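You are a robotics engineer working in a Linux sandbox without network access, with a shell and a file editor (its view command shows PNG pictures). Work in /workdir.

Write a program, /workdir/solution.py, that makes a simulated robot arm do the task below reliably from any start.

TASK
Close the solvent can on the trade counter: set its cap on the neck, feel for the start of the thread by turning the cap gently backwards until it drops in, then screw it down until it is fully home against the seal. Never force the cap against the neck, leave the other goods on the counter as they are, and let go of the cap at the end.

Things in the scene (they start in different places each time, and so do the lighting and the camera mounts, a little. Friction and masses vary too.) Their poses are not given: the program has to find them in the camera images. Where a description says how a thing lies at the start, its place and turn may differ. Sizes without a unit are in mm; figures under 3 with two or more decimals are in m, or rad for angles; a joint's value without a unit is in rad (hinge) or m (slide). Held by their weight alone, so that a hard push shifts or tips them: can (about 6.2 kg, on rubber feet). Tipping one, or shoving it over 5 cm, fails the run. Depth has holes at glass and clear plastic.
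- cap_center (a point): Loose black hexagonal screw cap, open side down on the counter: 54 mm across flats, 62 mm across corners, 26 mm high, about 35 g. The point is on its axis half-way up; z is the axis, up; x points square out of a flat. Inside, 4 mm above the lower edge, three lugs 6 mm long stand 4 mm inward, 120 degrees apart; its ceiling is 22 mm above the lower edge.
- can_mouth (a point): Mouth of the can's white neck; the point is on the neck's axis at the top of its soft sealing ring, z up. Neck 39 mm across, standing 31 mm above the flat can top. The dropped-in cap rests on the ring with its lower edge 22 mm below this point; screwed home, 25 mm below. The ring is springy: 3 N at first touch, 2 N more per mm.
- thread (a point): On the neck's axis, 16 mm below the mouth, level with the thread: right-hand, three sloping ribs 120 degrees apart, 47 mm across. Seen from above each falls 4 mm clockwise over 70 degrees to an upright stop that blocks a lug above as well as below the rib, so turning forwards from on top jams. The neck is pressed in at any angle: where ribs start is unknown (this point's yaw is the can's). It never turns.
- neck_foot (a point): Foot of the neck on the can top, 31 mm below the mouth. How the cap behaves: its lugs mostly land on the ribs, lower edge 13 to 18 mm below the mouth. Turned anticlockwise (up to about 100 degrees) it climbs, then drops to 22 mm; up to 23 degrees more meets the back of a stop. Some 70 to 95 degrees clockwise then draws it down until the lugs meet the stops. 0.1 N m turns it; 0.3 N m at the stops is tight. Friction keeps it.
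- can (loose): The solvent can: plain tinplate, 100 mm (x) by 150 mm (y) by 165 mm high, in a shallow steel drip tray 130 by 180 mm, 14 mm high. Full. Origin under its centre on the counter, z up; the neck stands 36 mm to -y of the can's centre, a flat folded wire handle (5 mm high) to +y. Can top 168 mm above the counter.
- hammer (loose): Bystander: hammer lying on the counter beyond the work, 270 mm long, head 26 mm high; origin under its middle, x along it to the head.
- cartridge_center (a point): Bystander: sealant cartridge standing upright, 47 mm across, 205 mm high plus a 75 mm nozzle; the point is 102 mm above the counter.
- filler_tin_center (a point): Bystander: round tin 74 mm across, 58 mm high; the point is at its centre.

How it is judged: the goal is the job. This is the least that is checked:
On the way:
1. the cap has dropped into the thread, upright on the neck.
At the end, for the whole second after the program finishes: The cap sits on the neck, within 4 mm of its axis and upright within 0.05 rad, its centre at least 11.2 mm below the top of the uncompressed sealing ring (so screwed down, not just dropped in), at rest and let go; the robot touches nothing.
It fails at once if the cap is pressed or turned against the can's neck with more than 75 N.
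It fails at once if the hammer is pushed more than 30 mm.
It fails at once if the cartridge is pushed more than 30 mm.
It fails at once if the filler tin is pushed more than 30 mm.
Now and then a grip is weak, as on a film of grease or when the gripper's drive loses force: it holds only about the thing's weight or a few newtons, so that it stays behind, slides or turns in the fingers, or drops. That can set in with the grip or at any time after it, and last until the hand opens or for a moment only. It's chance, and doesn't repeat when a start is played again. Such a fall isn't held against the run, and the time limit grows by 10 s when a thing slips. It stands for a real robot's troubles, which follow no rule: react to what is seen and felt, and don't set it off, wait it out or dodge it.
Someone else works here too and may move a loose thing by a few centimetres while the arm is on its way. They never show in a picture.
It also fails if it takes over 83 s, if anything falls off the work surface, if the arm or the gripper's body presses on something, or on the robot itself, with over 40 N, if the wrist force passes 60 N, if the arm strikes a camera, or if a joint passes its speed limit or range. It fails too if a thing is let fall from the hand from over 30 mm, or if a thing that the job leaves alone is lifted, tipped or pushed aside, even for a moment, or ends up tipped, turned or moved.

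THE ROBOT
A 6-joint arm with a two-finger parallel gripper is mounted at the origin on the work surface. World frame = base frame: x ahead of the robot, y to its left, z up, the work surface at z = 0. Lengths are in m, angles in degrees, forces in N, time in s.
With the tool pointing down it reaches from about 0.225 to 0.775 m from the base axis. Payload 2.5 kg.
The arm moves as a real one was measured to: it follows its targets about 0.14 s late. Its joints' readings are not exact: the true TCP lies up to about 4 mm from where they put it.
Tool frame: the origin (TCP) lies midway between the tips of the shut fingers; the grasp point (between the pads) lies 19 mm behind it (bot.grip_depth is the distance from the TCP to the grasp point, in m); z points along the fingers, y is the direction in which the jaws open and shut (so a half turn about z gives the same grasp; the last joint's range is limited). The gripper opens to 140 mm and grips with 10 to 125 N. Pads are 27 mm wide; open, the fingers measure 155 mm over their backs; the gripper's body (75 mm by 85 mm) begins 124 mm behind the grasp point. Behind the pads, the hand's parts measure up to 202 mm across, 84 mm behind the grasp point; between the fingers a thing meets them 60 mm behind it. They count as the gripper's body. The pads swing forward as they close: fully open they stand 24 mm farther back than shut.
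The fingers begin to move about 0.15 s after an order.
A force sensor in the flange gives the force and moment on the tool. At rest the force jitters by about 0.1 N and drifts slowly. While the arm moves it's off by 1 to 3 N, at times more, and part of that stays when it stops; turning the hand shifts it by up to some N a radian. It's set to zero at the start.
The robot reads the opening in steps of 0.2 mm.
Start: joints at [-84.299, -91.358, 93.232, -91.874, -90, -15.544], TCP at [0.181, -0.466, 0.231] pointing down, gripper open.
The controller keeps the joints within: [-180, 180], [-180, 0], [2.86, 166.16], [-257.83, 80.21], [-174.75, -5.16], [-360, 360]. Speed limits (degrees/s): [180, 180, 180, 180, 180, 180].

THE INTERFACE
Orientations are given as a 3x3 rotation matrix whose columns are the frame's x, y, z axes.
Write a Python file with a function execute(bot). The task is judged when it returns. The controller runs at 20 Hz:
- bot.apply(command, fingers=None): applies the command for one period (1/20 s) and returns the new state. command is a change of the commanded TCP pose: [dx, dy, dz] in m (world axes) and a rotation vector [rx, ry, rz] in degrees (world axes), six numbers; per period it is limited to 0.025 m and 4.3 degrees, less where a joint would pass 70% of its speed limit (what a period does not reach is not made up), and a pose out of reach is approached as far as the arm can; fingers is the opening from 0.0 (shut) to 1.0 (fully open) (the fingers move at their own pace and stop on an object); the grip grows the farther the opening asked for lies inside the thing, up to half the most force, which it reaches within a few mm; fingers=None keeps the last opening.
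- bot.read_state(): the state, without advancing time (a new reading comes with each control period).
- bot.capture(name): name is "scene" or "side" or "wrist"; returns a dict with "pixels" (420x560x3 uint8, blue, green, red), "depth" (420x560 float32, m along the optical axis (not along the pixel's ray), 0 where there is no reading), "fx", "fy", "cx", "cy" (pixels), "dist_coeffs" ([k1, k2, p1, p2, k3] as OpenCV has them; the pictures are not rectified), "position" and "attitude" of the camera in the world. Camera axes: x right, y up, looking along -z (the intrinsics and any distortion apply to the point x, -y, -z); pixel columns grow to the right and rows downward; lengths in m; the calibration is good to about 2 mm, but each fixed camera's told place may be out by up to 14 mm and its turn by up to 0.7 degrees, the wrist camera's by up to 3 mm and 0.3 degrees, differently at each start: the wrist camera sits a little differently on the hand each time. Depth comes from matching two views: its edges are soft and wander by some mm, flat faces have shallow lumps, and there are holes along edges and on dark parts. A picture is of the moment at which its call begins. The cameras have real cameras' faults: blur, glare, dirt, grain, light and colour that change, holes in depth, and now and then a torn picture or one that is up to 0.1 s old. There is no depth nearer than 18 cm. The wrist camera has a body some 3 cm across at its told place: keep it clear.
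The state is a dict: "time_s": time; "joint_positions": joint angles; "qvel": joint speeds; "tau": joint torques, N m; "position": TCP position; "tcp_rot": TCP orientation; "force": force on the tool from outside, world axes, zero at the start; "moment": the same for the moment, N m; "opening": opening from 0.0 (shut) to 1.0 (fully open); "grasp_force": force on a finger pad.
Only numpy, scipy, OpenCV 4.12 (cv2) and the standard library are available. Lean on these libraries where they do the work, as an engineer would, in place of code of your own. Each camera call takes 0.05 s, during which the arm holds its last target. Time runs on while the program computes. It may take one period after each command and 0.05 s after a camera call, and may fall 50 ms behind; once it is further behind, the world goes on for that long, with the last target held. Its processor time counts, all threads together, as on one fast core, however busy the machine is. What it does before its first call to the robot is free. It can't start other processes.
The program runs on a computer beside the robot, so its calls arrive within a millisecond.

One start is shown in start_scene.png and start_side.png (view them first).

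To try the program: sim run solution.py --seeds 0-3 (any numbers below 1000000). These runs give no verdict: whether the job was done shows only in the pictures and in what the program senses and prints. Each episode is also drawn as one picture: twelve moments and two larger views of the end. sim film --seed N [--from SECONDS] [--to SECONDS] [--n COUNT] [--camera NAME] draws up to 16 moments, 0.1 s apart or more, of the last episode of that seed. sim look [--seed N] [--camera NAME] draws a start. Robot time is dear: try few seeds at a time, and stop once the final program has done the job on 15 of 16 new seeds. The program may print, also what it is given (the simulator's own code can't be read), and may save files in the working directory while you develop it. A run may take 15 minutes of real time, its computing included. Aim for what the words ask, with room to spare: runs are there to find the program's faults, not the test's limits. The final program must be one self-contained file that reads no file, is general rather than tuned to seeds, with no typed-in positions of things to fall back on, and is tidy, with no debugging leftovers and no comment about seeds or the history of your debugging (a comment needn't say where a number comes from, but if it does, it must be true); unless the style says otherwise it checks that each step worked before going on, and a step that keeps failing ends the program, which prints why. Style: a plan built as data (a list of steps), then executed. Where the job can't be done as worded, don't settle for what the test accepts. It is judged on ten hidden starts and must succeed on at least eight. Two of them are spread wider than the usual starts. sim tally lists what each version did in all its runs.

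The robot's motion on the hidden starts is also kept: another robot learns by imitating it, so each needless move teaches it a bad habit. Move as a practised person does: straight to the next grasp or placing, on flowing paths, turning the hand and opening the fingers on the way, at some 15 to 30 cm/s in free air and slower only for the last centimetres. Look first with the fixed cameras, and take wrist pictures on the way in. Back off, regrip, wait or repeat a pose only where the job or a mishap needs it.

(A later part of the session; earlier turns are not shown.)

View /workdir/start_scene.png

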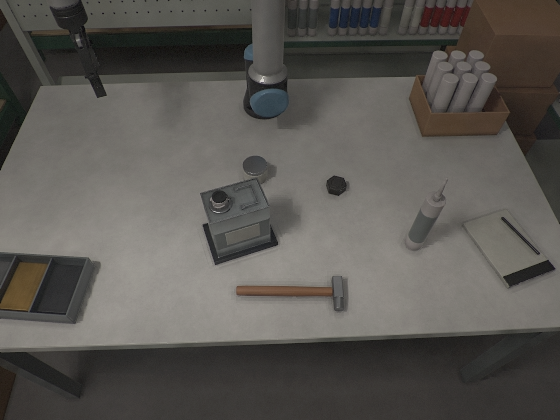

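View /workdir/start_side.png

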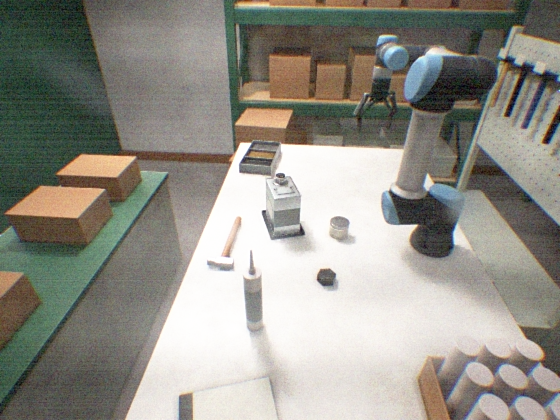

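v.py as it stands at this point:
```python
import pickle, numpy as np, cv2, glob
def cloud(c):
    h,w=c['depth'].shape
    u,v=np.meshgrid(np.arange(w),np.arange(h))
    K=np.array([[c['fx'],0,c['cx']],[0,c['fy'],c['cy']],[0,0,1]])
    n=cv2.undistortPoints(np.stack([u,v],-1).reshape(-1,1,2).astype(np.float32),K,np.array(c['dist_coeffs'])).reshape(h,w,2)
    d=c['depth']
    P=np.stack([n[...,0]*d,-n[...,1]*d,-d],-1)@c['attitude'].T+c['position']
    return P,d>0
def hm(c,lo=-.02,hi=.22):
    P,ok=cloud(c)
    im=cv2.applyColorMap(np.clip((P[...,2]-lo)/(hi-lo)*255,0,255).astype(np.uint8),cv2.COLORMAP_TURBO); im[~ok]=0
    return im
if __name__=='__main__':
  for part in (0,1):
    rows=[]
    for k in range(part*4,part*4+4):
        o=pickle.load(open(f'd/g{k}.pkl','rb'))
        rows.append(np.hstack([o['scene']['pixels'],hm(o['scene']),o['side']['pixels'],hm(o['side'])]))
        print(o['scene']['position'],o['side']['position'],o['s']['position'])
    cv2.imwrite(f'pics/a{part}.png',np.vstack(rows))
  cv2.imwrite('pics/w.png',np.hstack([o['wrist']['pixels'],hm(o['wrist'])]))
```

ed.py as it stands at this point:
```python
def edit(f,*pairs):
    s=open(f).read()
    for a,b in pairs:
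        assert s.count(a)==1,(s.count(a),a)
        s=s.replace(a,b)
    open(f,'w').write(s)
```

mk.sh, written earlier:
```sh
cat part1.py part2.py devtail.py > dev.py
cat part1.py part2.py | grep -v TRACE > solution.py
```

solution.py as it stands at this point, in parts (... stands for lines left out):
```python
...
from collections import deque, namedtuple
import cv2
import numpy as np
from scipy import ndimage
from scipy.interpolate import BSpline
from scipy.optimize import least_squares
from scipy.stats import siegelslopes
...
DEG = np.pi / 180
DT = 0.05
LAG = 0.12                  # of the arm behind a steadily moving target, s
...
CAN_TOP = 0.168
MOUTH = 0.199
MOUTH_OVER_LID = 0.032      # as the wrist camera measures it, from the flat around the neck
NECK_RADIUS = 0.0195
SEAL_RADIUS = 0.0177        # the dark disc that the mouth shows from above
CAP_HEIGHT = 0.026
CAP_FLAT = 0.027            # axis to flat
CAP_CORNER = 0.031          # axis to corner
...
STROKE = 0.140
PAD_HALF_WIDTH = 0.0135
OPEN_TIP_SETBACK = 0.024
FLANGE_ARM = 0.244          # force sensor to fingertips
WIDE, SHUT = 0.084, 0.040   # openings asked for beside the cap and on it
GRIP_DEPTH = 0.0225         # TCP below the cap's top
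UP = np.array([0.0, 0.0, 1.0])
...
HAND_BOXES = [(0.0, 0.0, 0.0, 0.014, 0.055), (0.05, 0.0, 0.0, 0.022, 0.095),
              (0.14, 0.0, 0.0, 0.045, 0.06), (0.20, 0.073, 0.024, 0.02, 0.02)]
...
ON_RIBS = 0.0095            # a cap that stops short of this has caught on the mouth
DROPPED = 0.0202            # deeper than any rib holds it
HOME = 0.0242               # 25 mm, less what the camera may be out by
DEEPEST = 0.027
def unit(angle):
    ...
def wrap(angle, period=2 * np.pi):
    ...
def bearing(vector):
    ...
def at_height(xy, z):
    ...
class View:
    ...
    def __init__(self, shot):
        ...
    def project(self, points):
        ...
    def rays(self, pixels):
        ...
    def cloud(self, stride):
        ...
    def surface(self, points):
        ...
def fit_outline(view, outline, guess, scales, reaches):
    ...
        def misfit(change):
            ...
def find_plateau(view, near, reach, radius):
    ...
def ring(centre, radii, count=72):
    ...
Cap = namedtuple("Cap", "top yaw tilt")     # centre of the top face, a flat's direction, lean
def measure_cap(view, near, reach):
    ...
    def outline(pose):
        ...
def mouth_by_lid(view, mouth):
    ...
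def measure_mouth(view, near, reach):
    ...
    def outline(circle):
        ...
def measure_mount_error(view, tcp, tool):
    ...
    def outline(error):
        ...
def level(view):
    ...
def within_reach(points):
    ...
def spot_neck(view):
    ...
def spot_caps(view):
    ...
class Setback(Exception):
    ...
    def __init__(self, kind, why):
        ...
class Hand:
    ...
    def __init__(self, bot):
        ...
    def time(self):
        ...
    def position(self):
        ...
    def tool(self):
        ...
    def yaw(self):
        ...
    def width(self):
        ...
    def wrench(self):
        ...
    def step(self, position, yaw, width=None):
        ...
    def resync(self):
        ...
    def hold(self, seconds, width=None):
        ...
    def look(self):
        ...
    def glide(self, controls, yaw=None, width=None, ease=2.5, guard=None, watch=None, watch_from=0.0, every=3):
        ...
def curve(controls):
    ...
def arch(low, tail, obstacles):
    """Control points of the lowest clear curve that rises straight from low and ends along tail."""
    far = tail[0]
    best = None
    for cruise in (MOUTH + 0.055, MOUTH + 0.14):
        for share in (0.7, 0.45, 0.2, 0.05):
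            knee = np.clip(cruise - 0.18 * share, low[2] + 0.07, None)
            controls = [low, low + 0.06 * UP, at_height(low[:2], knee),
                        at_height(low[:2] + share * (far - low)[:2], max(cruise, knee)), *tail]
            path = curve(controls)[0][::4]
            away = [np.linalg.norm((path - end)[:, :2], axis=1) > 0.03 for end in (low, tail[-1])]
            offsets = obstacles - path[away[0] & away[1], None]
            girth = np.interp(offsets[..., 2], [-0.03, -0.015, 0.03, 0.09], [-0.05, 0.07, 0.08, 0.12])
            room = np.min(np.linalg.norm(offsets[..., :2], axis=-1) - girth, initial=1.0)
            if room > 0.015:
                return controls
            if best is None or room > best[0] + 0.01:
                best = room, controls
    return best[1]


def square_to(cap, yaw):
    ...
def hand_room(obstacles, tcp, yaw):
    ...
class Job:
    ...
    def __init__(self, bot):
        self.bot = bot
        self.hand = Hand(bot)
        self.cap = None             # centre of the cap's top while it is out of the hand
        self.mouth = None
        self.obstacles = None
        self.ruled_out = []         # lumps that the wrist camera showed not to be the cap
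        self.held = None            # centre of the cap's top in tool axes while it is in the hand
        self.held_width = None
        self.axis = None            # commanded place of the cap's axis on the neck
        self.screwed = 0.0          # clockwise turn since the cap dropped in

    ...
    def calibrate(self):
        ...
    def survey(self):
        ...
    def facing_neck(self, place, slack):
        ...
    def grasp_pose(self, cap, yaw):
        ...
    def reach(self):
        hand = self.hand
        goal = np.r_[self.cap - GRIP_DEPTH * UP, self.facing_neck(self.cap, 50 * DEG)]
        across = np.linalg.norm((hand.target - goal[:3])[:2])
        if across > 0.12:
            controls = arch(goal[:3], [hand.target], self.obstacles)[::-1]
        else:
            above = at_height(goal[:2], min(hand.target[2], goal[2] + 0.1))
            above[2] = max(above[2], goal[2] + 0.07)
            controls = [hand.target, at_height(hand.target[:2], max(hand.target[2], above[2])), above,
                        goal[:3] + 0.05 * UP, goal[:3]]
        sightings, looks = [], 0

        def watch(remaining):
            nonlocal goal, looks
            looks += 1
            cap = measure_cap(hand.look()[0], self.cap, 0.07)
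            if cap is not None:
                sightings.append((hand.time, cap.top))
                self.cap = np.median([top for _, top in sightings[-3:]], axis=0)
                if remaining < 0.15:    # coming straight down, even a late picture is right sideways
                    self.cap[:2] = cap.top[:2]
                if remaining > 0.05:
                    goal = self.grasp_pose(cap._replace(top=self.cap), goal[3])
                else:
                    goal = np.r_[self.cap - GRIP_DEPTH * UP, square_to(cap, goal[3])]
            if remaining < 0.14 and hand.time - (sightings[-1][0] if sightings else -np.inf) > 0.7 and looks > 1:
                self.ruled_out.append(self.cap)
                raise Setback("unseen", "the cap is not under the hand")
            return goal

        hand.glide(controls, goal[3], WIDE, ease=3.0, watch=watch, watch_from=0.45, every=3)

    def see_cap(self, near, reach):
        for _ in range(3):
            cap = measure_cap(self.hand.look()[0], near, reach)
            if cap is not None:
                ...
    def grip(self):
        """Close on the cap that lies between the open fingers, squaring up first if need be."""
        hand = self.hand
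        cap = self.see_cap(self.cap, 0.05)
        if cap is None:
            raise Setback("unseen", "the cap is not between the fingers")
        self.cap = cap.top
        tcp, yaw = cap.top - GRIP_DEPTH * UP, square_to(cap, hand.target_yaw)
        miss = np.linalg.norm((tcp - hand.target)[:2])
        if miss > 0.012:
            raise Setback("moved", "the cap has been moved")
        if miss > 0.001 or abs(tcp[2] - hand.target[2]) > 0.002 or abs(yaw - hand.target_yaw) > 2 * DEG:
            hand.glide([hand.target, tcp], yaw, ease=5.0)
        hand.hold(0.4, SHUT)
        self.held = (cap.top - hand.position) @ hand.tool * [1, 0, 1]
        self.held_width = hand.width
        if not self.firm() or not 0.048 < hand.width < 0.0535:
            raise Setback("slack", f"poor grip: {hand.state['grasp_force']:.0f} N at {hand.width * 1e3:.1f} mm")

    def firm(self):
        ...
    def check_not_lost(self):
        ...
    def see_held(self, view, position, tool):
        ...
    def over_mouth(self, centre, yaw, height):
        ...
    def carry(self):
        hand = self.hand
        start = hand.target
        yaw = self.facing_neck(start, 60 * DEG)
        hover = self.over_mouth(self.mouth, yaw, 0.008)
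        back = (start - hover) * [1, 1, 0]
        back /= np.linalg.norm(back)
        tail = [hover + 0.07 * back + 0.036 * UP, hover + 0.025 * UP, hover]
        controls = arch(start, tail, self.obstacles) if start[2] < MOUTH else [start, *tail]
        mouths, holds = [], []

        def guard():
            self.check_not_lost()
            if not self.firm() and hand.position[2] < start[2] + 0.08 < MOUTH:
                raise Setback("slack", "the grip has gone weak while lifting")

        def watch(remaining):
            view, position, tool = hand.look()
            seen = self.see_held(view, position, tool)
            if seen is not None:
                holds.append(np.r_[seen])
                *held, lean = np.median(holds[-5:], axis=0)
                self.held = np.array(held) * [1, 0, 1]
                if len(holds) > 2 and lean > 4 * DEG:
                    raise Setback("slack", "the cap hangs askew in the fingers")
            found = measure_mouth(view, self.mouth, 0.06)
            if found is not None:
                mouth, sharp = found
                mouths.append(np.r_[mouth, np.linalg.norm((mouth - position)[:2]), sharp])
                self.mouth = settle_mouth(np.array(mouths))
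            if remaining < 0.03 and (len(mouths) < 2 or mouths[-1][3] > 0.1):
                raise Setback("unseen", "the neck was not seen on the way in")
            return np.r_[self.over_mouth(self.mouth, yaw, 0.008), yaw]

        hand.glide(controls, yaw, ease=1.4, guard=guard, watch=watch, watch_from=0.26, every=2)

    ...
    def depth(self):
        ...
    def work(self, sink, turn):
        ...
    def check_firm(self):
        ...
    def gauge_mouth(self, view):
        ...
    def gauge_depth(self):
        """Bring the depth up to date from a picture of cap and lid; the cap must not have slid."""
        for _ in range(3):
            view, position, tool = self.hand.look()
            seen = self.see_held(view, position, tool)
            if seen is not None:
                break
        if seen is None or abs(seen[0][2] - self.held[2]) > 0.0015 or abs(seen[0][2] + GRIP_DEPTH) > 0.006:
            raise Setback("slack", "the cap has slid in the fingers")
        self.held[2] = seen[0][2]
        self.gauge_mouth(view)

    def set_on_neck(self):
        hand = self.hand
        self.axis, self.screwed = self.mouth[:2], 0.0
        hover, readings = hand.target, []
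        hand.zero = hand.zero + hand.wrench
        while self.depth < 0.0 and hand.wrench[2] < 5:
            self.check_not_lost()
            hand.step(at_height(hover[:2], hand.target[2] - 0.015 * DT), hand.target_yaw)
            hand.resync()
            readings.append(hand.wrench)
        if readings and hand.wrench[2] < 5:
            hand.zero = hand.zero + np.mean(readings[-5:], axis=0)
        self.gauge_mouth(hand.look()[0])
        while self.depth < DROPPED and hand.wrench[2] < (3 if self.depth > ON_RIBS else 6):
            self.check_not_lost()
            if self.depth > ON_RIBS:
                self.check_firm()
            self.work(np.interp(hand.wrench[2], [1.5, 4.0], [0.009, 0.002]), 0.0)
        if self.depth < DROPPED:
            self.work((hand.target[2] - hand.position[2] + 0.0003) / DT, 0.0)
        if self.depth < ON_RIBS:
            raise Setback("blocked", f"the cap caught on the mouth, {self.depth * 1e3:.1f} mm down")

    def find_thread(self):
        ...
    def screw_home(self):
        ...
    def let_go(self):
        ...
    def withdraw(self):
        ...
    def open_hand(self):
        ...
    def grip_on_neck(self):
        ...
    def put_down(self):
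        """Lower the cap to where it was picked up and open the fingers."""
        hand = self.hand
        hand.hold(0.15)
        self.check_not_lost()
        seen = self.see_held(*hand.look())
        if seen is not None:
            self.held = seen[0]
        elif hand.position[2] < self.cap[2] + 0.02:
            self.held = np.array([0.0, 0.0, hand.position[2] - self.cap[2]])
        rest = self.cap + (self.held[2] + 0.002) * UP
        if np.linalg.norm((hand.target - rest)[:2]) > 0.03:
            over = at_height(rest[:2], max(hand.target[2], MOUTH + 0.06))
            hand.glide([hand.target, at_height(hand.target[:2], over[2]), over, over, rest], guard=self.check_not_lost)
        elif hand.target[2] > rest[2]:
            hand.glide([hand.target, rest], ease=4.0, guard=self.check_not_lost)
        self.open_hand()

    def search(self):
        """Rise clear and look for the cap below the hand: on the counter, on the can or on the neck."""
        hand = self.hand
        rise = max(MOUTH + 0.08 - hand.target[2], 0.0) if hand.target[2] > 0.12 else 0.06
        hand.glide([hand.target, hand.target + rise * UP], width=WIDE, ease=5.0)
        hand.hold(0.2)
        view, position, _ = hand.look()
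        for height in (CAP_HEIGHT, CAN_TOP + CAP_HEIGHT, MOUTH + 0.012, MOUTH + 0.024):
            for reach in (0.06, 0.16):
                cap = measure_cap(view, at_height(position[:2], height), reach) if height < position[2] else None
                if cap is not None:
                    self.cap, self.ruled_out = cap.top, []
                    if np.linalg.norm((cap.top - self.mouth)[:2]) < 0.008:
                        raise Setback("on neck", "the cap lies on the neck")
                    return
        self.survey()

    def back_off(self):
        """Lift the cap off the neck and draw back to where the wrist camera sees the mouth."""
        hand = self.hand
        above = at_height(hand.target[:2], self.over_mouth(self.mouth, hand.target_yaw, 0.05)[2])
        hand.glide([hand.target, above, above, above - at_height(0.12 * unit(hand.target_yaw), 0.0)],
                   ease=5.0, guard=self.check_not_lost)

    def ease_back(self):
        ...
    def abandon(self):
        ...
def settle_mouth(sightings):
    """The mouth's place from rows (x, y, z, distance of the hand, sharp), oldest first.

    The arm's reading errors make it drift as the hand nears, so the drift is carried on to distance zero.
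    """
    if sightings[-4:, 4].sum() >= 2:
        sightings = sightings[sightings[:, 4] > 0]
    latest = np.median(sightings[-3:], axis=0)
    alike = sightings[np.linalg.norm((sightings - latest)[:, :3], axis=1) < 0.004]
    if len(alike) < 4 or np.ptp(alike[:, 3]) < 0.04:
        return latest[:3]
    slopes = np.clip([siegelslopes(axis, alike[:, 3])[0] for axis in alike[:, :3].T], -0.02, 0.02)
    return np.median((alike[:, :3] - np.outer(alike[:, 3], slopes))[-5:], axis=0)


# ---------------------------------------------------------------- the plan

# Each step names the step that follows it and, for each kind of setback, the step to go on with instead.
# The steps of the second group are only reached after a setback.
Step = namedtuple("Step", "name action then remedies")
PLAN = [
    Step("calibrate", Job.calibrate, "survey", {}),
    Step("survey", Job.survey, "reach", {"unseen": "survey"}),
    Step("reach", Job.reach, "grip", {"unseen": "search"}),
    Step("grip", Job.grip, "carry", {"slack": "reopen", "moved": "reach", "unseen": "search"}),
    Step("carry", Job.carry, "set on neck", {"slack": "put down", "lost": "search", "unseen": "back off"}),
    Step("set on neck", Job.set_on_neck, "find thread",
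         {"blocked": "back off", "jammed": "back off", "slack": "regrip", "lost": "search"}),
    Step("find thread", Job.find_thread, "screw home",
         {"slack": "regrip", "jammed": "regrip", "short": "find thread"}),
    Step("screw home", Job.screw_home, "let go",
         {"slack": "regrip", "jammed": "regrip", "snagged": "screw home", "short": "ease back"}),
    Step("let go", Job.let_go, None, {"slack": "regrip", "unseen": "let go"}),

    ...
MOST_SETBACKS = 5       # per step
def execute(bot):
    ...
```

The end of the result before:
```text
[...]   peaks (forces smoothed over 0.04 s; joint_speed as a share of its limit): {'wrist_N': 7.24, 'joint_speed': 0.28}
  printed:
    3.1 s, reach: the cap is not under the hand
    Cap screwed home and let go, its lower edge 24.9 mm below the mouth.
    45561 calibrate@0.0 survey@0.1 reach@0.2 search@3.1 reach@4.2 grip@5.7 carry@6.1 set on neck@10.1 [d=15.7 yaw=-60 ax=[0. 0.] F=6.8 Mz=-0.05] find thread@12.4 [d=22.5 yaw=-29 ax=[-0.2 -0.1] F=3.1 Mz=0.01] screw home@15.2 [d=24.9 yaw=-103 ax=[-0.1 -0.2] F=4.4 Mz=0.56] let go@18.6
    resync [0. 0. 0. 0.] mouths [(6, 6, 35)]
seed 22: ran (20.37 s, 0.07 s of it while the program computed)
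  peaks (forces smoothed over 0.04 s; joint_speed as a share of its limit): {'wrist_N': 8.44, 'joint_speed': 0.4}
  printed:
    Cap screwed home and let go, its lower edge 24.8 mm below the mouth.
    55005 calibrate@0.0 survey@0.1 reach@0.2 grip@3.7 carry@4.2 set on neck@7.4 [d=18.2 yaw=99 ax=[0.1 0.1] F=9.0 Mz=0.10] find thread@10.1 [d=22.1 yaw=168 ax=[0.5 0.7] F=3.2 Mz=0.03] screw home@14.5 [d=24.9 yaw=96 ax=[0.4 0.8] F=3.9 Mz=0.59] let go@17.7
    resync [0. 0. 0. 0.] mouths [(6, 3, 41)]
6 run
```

```bash
cd /workdir; cat > an4.py <<'E'
import pickle,sys
from solution import *
import v as V
rows=[]
for tag in sys.argv[1:]:
    L=pickle.load(open(f'd/r{tag}.pkl','rb')); tg=[t for n,t in L['steps'] if n=='grip'][0]
    cap=[s for s in L['st'] if s['step']=='grip'][-1]['position']+[0,0,.0225]; ims=[]
    for n,c,s in L['shots'][3:10]:
        w=View(c); r=measure_cap(w,cap,.07); p=find_plateau(w,cap,.07,CAP_FLAT)
        print(tag,round(s['time_s'],2),((cap-s['position'])@s['tcp_rot']).round(3),r is not None,p is not None)
        im=c['pixels'].copy(); cv2.circle(im,tuple(w.project(cap).astype(int)),30,(0,0,255)); ims.append(cv2.resize(im,None,fx=.5,fy=.5))
    rows.append(np.hstack(ims))
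cv2.imwrite('pics/t.png',np.vstack(rows))
E
python3 an4.py 60003 45561 57154
```

View /workdir/pics/t.png

```text
60003 1.86 [-0.241 -0.276  0.175] False False
60003 2.06 [-0.203 -0.237  0.163] False False
60003 2.26 [-0.165 -0.199  0.149] False False
60003 2.46 [-0.127 -0.16   0.133] False False
60003 2.66 [-0.09  -0.123  0.115] False False
60003 2.86 [-0.054 -0.086  0.094] False False
60003 3.91 [-0.027 -0.059  0.132] True True
45561 2.05 [-0.233 -0.275  0.173] False False
45561 2.25 [-0.196 -0.235  0.161] False False
45561 2.45 [-0.159 -0.195  0.148] False False
45561 2.65 [-0.123 -0.156  0.133] False False
45561 2.85 [-0.086 -0.116  0.116] False False
45561 3.05 [-0.051 -0.078  0.095] False False
45561 4.1 [-0.024 -0.05   0.135] True True
57154 2.02 [-0.278 -0.207  0.2  ] False False
57154 2.22 [-0.238 -0.171  0.193] False False
57154 2.42 [-0.197 -0.134  0.183] False False
57154 2.62 [-0.156 -0.098  0.17 ] False False
57154 2.82 [-0.114 -0.061  0.151] True True
57154 3.02 [-0.065 -0.029  0.126] True True
57154 3.22 [-0.026 -0.01   0.088] True True
```

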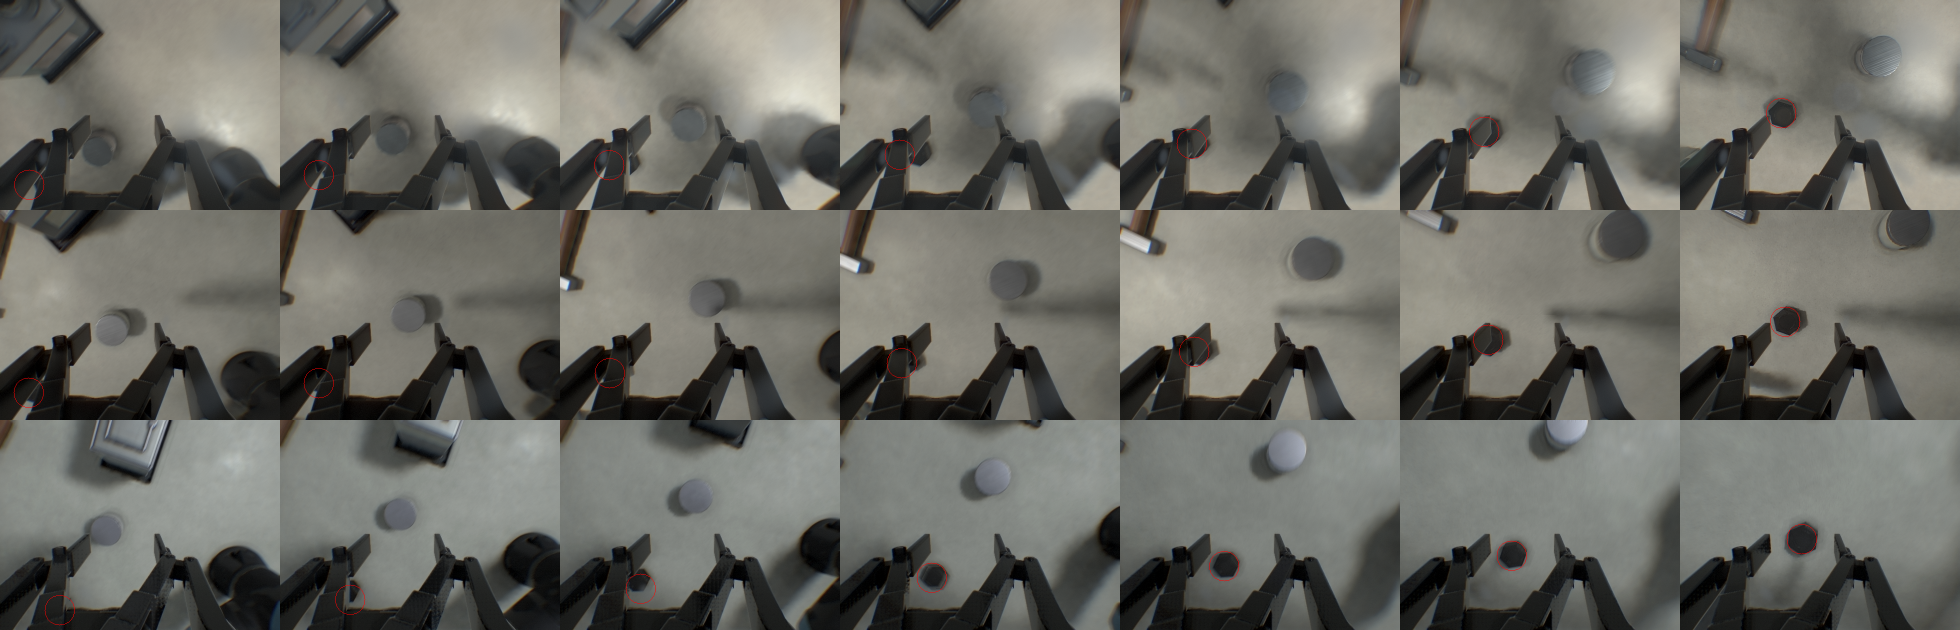

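```bash
cd /workdir; python3 - <<'E'
from ed import edit
edit('part2.py',
("""        for share in (0.7, 0.45, 0.2, 0.05):
            knee = np.clip(cruise - 0.18 * share, low[2] + 0.07, None)
            controls = [low, low + 0.06 * UP, at_height(low[:2], knee),
                        at_height(low[:2] + share * (far - low)[:2], max(cruise, knee)), *tail]
""","""        for share in (0.5, 0.25, 0.08):
            knee = at_height(low[:2], max(cruise - 0.1 * share, low[2] + 0.07))
            crest = at_height(low[:2] + share * (far - low)[:2], max(cruise, knee[2]))
            controls = [low, low + 0.2 * (knee - low), low + 0.5 * (knee - low), knee, crest, *tail]
"""),
("if remaining < 0.14 and hand.time","if remaining < 0.11 and hand.time"),
("if remaining < 0.15:    #","if remaining < 0.12:    #"),
("watch_from=0.45","watch_from=0.4"),
)
E
sh mk.sh
cat > inj.py <<'E'
# test harness only: faults injected between the program and the robot
_ap=_Bot.apply
def _apply(s,c,f=None):
    j=s.job; name,t0=[x for x in _LOG['steps'] if x[0]!='.'][-1]; t=j.hand.time-t0
    if not _LOG.get('done') and name==WHEN and t>=AFTER:
        _LOG['done']=True; print('inject at',j.hand.time,j.hand.position.round(3))
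        if KIND=='slack': f=0.0545/STROKE
        if KIND=='offset': j.mouth=j.mouth+[.004,.002,0]; j.axis=j.mouth[:2]
    return _ap(s,c,f)
_Bot.apply=_apply
E
mkinj(){ (cat dev.py; echo "KIND,WHEN,AFTER='$2','$3',$4"; cat inj.py) > $1.py; }
mkinj i1 slack carry 1.1; mkinj i2 slack 'screw home' 1.2; mkinj i3 offset 'set on neck' 1.0; mkinj i4 slack carry 3.2
sim run dev.py --seeds 18,21 | grep -v drawn
sim run i1.py --seeds 21,22| grep -v drawn; sim run i2.py --seeds 19| grep -v drawn; sim run i3.py --seeds 20| grep -v drawn;  sim run i4.py --seeds 18| grep -v drawn
```

```text
seed 18: ran (18.87 s, 0.07 s of it while the program computed)
  peaks (forces smoothed over 0.04 s; joint_speed as a share of its limit): {'wrist_N': 7.3, 'joint_speed': 0.28}; upsets: ['cap was moved 35 mm at 2.8 s']
  printed:
    Cap screwed home and let go, its lower edge 24.8 mm below the mouth.
    60003 calibrate@0.0 survey@0.1 reach@0.2 grip@4.3 carry@4.7 set on neck@8.6 [d=15.2 yaw=-57 ax=[-0.  0.] F=7.2 Mz=0.03] find thread@10.9 [d=22.5 yaw=-49 ax=[ 0.4 -0.1] F=3.0 Mz=0.01] screw home@12.9 [d=25.1 yaw=-122 ax=[ 0.3 -0.1] F=4.9 Mz=0.52] let go@16.2
    resync [0. 0. 0. 0.] mouths [(7, 5, 33)]
seed 21: ran (20.17 s, 0.07 s of it while the program computed)
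  peaks (forces smoothed over 0.04 s; joint_speed as a share of its limit): {'wrist_N': 7.13, 'joint_speed': 0.32}
  printed:
    Cap screwed home and let go, its lower edge 24.9 mm below the mouth.
    45561 calibrate@0.0 survey@0.1 reach@0.2 grip@4.4 carry@4.9 set on neck@9.1 [d=15.4 yaw=-60 ax=[0. 0.] F=5.1 Mz=-0.05] find thread@11.4 [d=22.3 yaw=-30 ax=[-0.1 -0.4] F=3.4 Mz=-0.02] screw home@14.3 [d=25.0 yaw=-102 ax=[-0.1 -0.4] F=4.3 Mz=0.48] let go@17.5
    resync [0. 0. 0. 0.] mouths [(6, 6, 36)]
2 run
seed 21: stopped at 31.83 s: the program stopped with an error, or used up its computing time (31.83 s, 0.23 s of it while the program computed)
  peaks (forces smoothed over 0.04 s; joint_speed as a share of its limit): {'wrist_N': 7.76, 'joint_speed': 0.43}
  printed:
    Traceback (most recent call last):
      File "/workdir/i1.py", line 963, in execute
        _pk.dump(_LOG,open(f'd/r{tag}.pkl','wb'))
        ~~~~~~~~^^^^^^^^^^^^^^^^^^^^^^^^^^^^^^^^^
    OSError: [Errno 27] File too large
    inject at 6.0333 [0.547 0.164 0.214]
    10.8 s, set on neck: the grip has gone weak on the neck
    11.3 s, grip on neck: the cap is not between the fingers
    Cap screwed home and let go, its lower edge 24.8 mm below the mouth.
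    45561 calibrate@0.0 survey@0.1 reach@0.2 grip@4.4 carry@4.9 set on neck@9.1 regrip@10.8 grip on neck@11.1 search@11.3 reach@12.7 grip@15.4 carry@15.9 set on neck@19.5 [d=13.8 yaw=-109 ax=[0. 0.] F=6.1 Mz=0.02] find thread@21.7 [d=22.2 yaw=-29 ax=[ 0.2 -0.1] F=3.3 Mz=0.03] screw home@27.2 [d=25.2 yaw=-102 ax=[ 0.3 -0. ] F=3.9 Mz=0.55] let go@30.4
    resync [0.3 2.5 0.2 0. ] mouths [(13, 11, 1), (7, 4, 35)]
seed 22: stopped at 29.94 s: the program stopped with an error, or used up its computing time (29.94 s, 0.24 s of it while the program computed)
  peaks (forces smoothed over 0.04 s; joint_speed as a share of its limit): {'wrist_N': 8.14, 'joint_speed': 0.41}
  printed:
    Traceback (most recent call last):
      File "/workdir/i1.py", line 963, in execute
        _pk.dump(_LOG,open(f'd/r{tag}.pkl','wb'))
        ~~~~~~~~^^^^^^^^^^^^^^^^^^^^^^^^^^^^^^^^^
    OSError: [Errno 27] File too large
    inject at 5.425 [ 0.651 -0.073  0.226]
    9.4 s, set on neck: the grip has gone weak on the neck
    9.9 s, grip on neck: the cap is not between the fingers
    Cap screwed home and let go, its lower edge 24.8 mm below the mouth.
    55005 calibrate@0.0 survey@0.1 reach@0.2 grip@3.8 carry@4.3 set on neck@7.7 regrip@9.4 grip on neck@9.8 search@9.9 reach@11.3 grip@13.6 carry@14.0 set on neck@17.1 [d=13.8 yaw=89 ax=[0.1 0.1] F=5.8 Mz=0.01] find thread@19.2 [d=22.1 yaw=168 ax=[0.8 1.2] F=3.9 Mz=0.02] screw home@25.3 [d=24.9 yaw=96 ax=[0.7 1.2] F=4.3 Mz=0.64] let go@28.5
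    resync [0.  1.5 0.4 0. ] mouths [(13, 10, 0), (6, 3, 42)]
2 run
seed 19: ran (22.54 s, 0.09 s of it while the program computed)
  peaks (forces smoothed over 0.04 s; joint_speed as a share of its limit): {'wrist_N': 8.14, 'joint_speed': 0.25}
  printed:
    inject at 15.2417 [0.531 0.184 0.18 ]
    15.4 s, screw home: the grip has gone weak on the neck
    18.0 s, screw home: the resistance gave way again
    Cap screwed home and let go, its lower edge 24.7 mm below the mouth.
    73990 calibrate@0.0 survey@0.1 reach@0.2 grip@3.7 carry@4.1 set on neck@7.4 [d=17.9 yaw=46 ax=[-0. -0.] F=8.1 Mz=0.04] find thread@10.0 [d=22.1 yaw=110 ax=[-0.3  0.4] F=3.4 Mz=-0.02] screw home@14.0 regrip@15.4 grip on neck@15.8 find thread@16.3 [d=24.0 yaw=67 ax=[-0.2  0.5] F=4.1 Mz=-0.05] screw home@16.4 screw home@18.0 [d=25.0 yaw=37 ax=[-0.3  0.5] F=4.2 Mz=0.54] let go@19.8
    resync [0. 0. 0. 0.] mouths [(7, 5, 41)]
1 run
seed 20: ran (23.56 s, 0.06 s of it while the program computed)
  peaks (forces smoothed over 0.04 s; joint_speed as a share of its limit): {'wrist_N': 8.16, 'joint_speed': 0.47}; upsets: ['cap was moved 26 mm at 2.6 s']
  printed:
    inject at 10.0083 [ 0.388 -0.267  0.202]
    Cap screwed home and let go, its lower edge 24.9 mm below the mouth.
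    57154 calibrate@0.0 survey@0.1 reach@0.2 grip@4.3 carry@4.8 set on neck@9.0 [d=10.0 yaw=-97 ax=[-0.8  0.1] F=3.3 Mz=-0.01] find thread@10.8 [d=22.3 yaw=-27 ax=[-4.8 -2.1] F=2.7 Mz=-0.00] screw home@17.7 [d=25.3 yaw=-98 ax=[-4.4 -2.7] F=4.2 Mz=0.47] let go@20.9
    resync [0. 0. 0. 0.] mouths [(6, 2, 42)]
1 run
seed 18: stopped at 24.17 s: the program stopped with an error, or used up its computing time (24.17 s, 0.07 s of it while the program computed)
  peaks (forces smoothed over 0.04 s; joint_speed as a share of its limit): {'wrist_N': 7.3, 'joint_speed': 0.28}; upsets: ['cap was moved 35 mm at 2.8 s']
  printed:
    Traceback (most recent call last):
      File "/workdir/i4.py", line 963, in execute
        _pk.dump(_LOG,open(f'd/r{tag}.pkl','wb'))
        ~~~~~~~~^^^^^^^^^^^^^^^^^^^^^^^^^^^^^^^^^
    OSError: [Errno 27] File too large
    inject at 7.9167 [ 0.534 -0.204  0.23 ]
    10.0 s, set on neck: the cap caught on the mouth, 4.8 mm down
    12.4 s, carry: the neck was not seen on the way in
    14.8 s, carry: the neck was not seen on the way in
    17.1 s, carry: the neck was not seen on the way in
    19.5 s, carry: the neck was not seen on the way in
    21.8 s, carry: the neck was not seen on the way in
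    24.2 s, carry: the neck was not seen on the way in
    Giving up: the step 'carry' keeps failing.
    60003 calibrate@0.0 survey@0.1 reach@0.2 grip@4.3 carry@4.7 set on neck@8.6 back off@10.0 carry@11.2 back off@12.4 carry@13.6 back off@14.8 carry@15.9 back off@17.1 carry@18.3 back off@19.5 carry@20.6 back off@21.8 carry@23.0
    resync [0. 0. 0. 0.] mouths [(7, 5, 33)]
1 run
```

View /workdir/pics/film_69_18.png

```bash
cd /workdir; ls -t pics | head -4; sim film --seed 18 --from 7.7 --to 10.4 --n 12 --camera wrist
```

```text
The path /workdir/pics/film_69_18.png does not exist. Please provide a valid path.
```

```text
film_70_18.png
film_69_20.png
film_68_19.png
film_67_22.png
picture: /workdir/pics/part_1_18.png
```

View /workdir/pics/part_1_18.png

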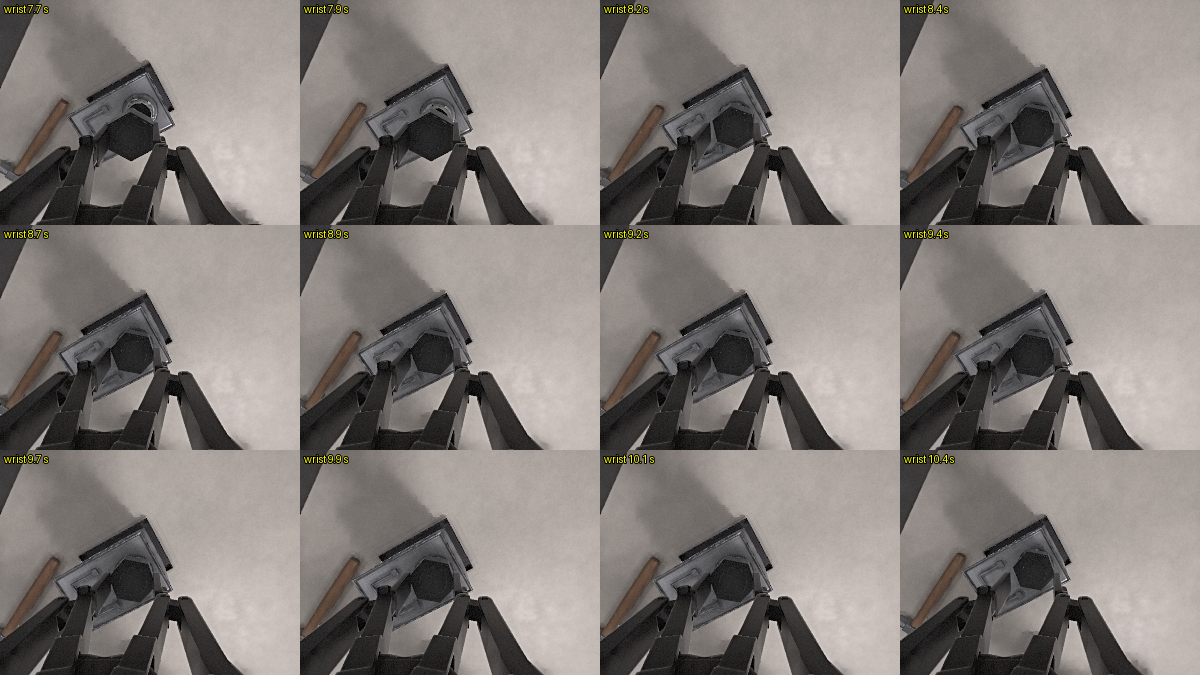

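```bash
cd /workdir; sed -i 's/<55 and/<40 and/' devtail.py; python3 - <<'E'
from ed import edit
edit('part2.py',
("        self.mouth = None\n","        self.parked = None          # the same, where it was last picked up from the counter\n        self.mouth = None\n"),
("""        self.cap = cap.top
        tcp, yaw =""","""        self.cap = cap.top
        if cap.top[2] < 2 * CAP_HEIGHT:
            self.parked = cap.top
        tcp, yaw ="""),
("""        hand = self.hand
        start = hand.target
""","""        hand = self.hand
        if np.linalg.norm((hand.target - self.mouth)[:2]) < 0.08:
            self.back_off()
        start = hand.target
"""),
("        mouths, holds = [], []\n","        mouths, holds, misses = [], [], 0\n"),
("""            view, position, tool = hand.look()
            seen = self.see_held(view, position, tool)
            if seen is not None:
                holds""","""            nonlocal misses
            view, position, tool = hand.look()
            seen = self.see_held(view, position, tool)
            misses = misses + 1 if seen is None and not self.firm() else 0
            if misses > 1:
                raise Setback("lost", "the cap is no longer seen in the fingers")
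            if seen is not None:
                holds"""),
("""        self.gauge_mouth(hand.look()[0])
""","""        view, position, tool = hand.look()
        if not self.firm() and self.see_held(view, position, tool) is None:
            raise Setback("lost", "the cap is no longer seen in the fingers")
        self.gauge_mouth(view)
"""),
("""        if seen is not None:
            self.held = seen[0]
        elif hand.position[2] < self.cap[2] + 0.02:
            self.held = np.array([0.0, 0.0, hand.position[2] - self.cap[2]])
        rest = self.cap + (self.held[2] + 0.002) * UP
""","""        if seen is None:
            raise Setback("lost", "the cap has stayed behind")
        self.held, lean = seen
        rest = self.parked + (self.held[2] + lean * CAP_CORNER + 0.002) * UP
"""),
("Lower the cap to where it was picked up and","Lower the cap to its place on the counter and"),
("""                    if np.linalg.norm((cap.top - self.mouth)[:2]) < 0.008:
""","""                    *aside, height = cap.top - self.mouth
                    if np.linalg.norm(aside) < 0.008 and height < CAP_HEIGHT - ON_RIBS and cap.tilt < 4 * DEG:
"""),
("""        above = at_height(hand.target[:2], self.over_mouth(self.mouth, hand.target_yaw, 0.05)[2])
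        hand.glide([hand.target, above, above, above - at_height(0.12 * unit(hand.target_yaw), 0.0)],
                   ease=5.0, guard=self.check_not_lost)
""","""        behind = self.over_mouth(self.mouth[:2] - 0.11 * unit(hand.target_yaw), hand.target_yaw, 0.05)
        above = at_height(hand.target[:2], behind[2])
        hand.glide([hand.target, above, above, behind], ease=5.0, guard=self.check_not_lost)
"""),
)
edit('inj.py',("    return _ap(s,c,f)","        _LOG['t']=j.hand.time\n    elif KIND=='slack' and _LOG.get('t') and j.hand.time>_LOG['t']+.3:\n        _LOG['t']=None\n        if name in('carry','set on neck'): f=SHUT/STROKE\n    return _ap(s,c,f)"))
E
sh mk.sh; mkinj(){ (cat dev.py; echo "KIND,WHEN,AFTER='$2','$3',$4"; cat inj.py) > $1.py; }
mkinj i1 slack carry 1.9; mkinj i4 slack carry 3.2; mkinj i5 slack carry 2.4;  mkinj i6 slack carry 0.25
for a in "i4 18" "i1 18,22" "i5 21" "i6 19"; do set -- $a; sim run $1.py --seeds $2 | grep -v "^ *resync"; done
```

```text
seed 18: ran (19.55 s, 0.1 s of it while the program computed)
  peaks (forces smoothed over 0.04 s; joint_speed as a share of its limit): {'wrist_N': 7.24, 'joint_speed': 0.33}; upsets: ['cap was moved 35 mm at 2.8 s']
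  printed:
    inject at 8.0 [ 0.534 -0.206  0.228]
    8.6 s, carry: the cap is no longer seen in the fingers
    9.6 s, search: the cap lies on the neck
    Cap screwed home and let go, its lower edge 24.7 mm below the mouth.
    60003 calibrate@0.0 survey@0.1 reach@0.2 grip@4.3 carry@4.8 search@8.6 reach to neck@9.6 grip on neck@10.8 find thread@11.3 [d=22.5 yaw=-86 ax=[ 0.6 -0.8] F=3.0 Mz=0.00] screw home@11.3 [d=24.9 yaw=-181 ax=[ 0.1 -0.7] F=4.4 Mz=0.47] let go@16.9
seed 18 drawn, picture: /workdir/pics/film_71_18.png
1 run
seed 18: ran (20.16 s, 0.66 s of it while the program computed)
  peaks (forces smoothed over 0.04 s; joint_speed as a share of its limit): {'wrist_N': 7.23, 'joint_speed': 0.32}; upsets: ['cap was moved 35 mm at 2.7 s']
  printed:
    inject at 6.65 [ 0.533 -0.081  0.248]
    7.2 s, carry: the cap has left the fingers
    8.3 s, search: no upright cap in the fixed cameras' pictures
    8.8 s, search: no upright cap in the fixed cameras' pictures
    9.3 s, search: no upright cap in the fixed cameras' pictures
    11.1 s, reach: the cap is not under the hand
    12.7 s, reach: the cap is not under the hand
    13.8 s, search: no upright cap in the fixed cameras' pictures
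    16.4 s, reach: the cap is not under the hand
    17.5 s, search: no upright cap in the fixed cameras' pictures
    18.7 s, search: no upright cap in the fixed cameras' pictures
    Giving up: the step 'search' keeps failing.
    60003 calibrate@0.0 survey@0.1 reach@0.1 grip@4.2 carry@4.7 search@7.2 search@8.3 search@8.8 search@9.3 reach@9.9 search@11.1 reach@12.3 search@12.7 search@13.8 reach@15.4 search@16.4 search@17.6
seed 22: ran (26.95 s, 0.7 s of it while the program computed)
  peaks (forces smoothed over 0.04 s; joint_speed as a share of its limit): {'wrist_N': 6.67, 'joint_speed': 0.41}
  printed:
    inject at 6.2083 [0.564 0.072 0.245]
    6.8 s, carry: the cap is no longer seen in the fingers
    9.6 s, reach: the cap is not under the hand
    12.1 s, reach: the cap is not under the hand
    13.3 s, search: no upright cap in the fixed cameras' pictures
    15.8 s, reach: the cap is not under the hand
    18.4 s, reach: the cap is not under the hand
    21.5 s, reach: the cap is not under the hand
    22.7 s, search: no upright cap in the fixed cameras' pictures
    25.6 s, reach: the cap is not under the hand
    Giving up: the step 'reach' keeps failing.
    55005 calibrate@0.0 survey@0.1 reach@0.2 grip@3.8 carry@4.3 search@6.8 reach@7.9 search@9.6 reach@10.8 search@12.1 search@13.3 reach@14.8 search@15.8 reach@17.1 search@18.4 reach@19.6 search@21.5 search@22.7 reach@23.9
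seed 18 drawn, picture: /workdir/pics/film_73_18.png
seed 22 drawn, picture: /workdir/pics/film_73_22.png
2 run
seed 21: ran (24.09 s, 0.09 s of it while the program computed)
  peaks (forces smoothed over 0.04 s; joint_speed as a share of its limit): {'wrist_N': 7.36, 'joint_speed': 0.42}
  printed:
    inject at 7.3417 [ 0.562 -0.176  0.246]
    7.9 s, carry: the cap has left the fingers
    Cap screwed home and let go, its lower edge 24.8 mm below the mouth.
    45561 calibrate@0.0 survey@0.1 reach@0.2 grip@4.4 carry@4.9 search@7.9 reach@8.8 grip@10.1 carry@10.6 set on neck@13.5 [d=14.5 yaw=-100 ax=[-0.  0.] F=6.7 Mz=0.01] find thread@15.8 [d=22.1 yaw=-90 ax=[-0.2 -0.1] F=3.2 Mz=0.01] screw home@18.2 [d=24.9 yaw=-162 ax=[-0.3 -0.1] F=4.8 Mz=0.43] let go@21.4
seed 21 drawn, picture: /workdir/pics/film_74_21.png
1 run
seed 19: ran (25.08 s, 0.08 s of it while the program computed)
  peaks (forces smoothed over 0.04 s; joint_speed as a share of its limit): {'wrist_N': 8.11, 'joint_speed': 0.42}
  printed:
    inject at 4.3833 [ 0.553 -0.031  0.016]
    4.6 s, carry: the grip has gone weak while lifting
    4.8 s, put down: the cap has stayed behind
    8.0 s, carry: the grip has gone weak while lifting
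    8.2 s, put down: the cap has left the fingers
    Cap screwed home and let go, its lower edge 24.7 mm below the mouth.
    73990 calibrate@0.0 survey@0.1 reach@0.2 grip@3.7 carry@4.1 put down@4.6 search@4.8 reach@5.8 grip@7.3 carry@7.8 put down@8.0 search@8.2 reach@9.3 grip@10.9 carry@11.4 set on neck@14.5 [d=14.1 yaw=36 ax=[-0. -0.] F=7.6 Mz=-0.03] find thread@16.7 [d=21.9 yaw=51 ax=[-0.1 -0. ] F=2.9 Mz=-0.01] screw home@19.0 [d=24.8 yaw=-23 ax=[-0.1 -0. ] F=4.1 Mz=0.58] let go@22.4
seed 19 drawn, picture: /workdir/pics/film_75_19.png
1 run
```

View /workdir/pics/film_73_18.png

View /workdir/pics/film_73_22.png

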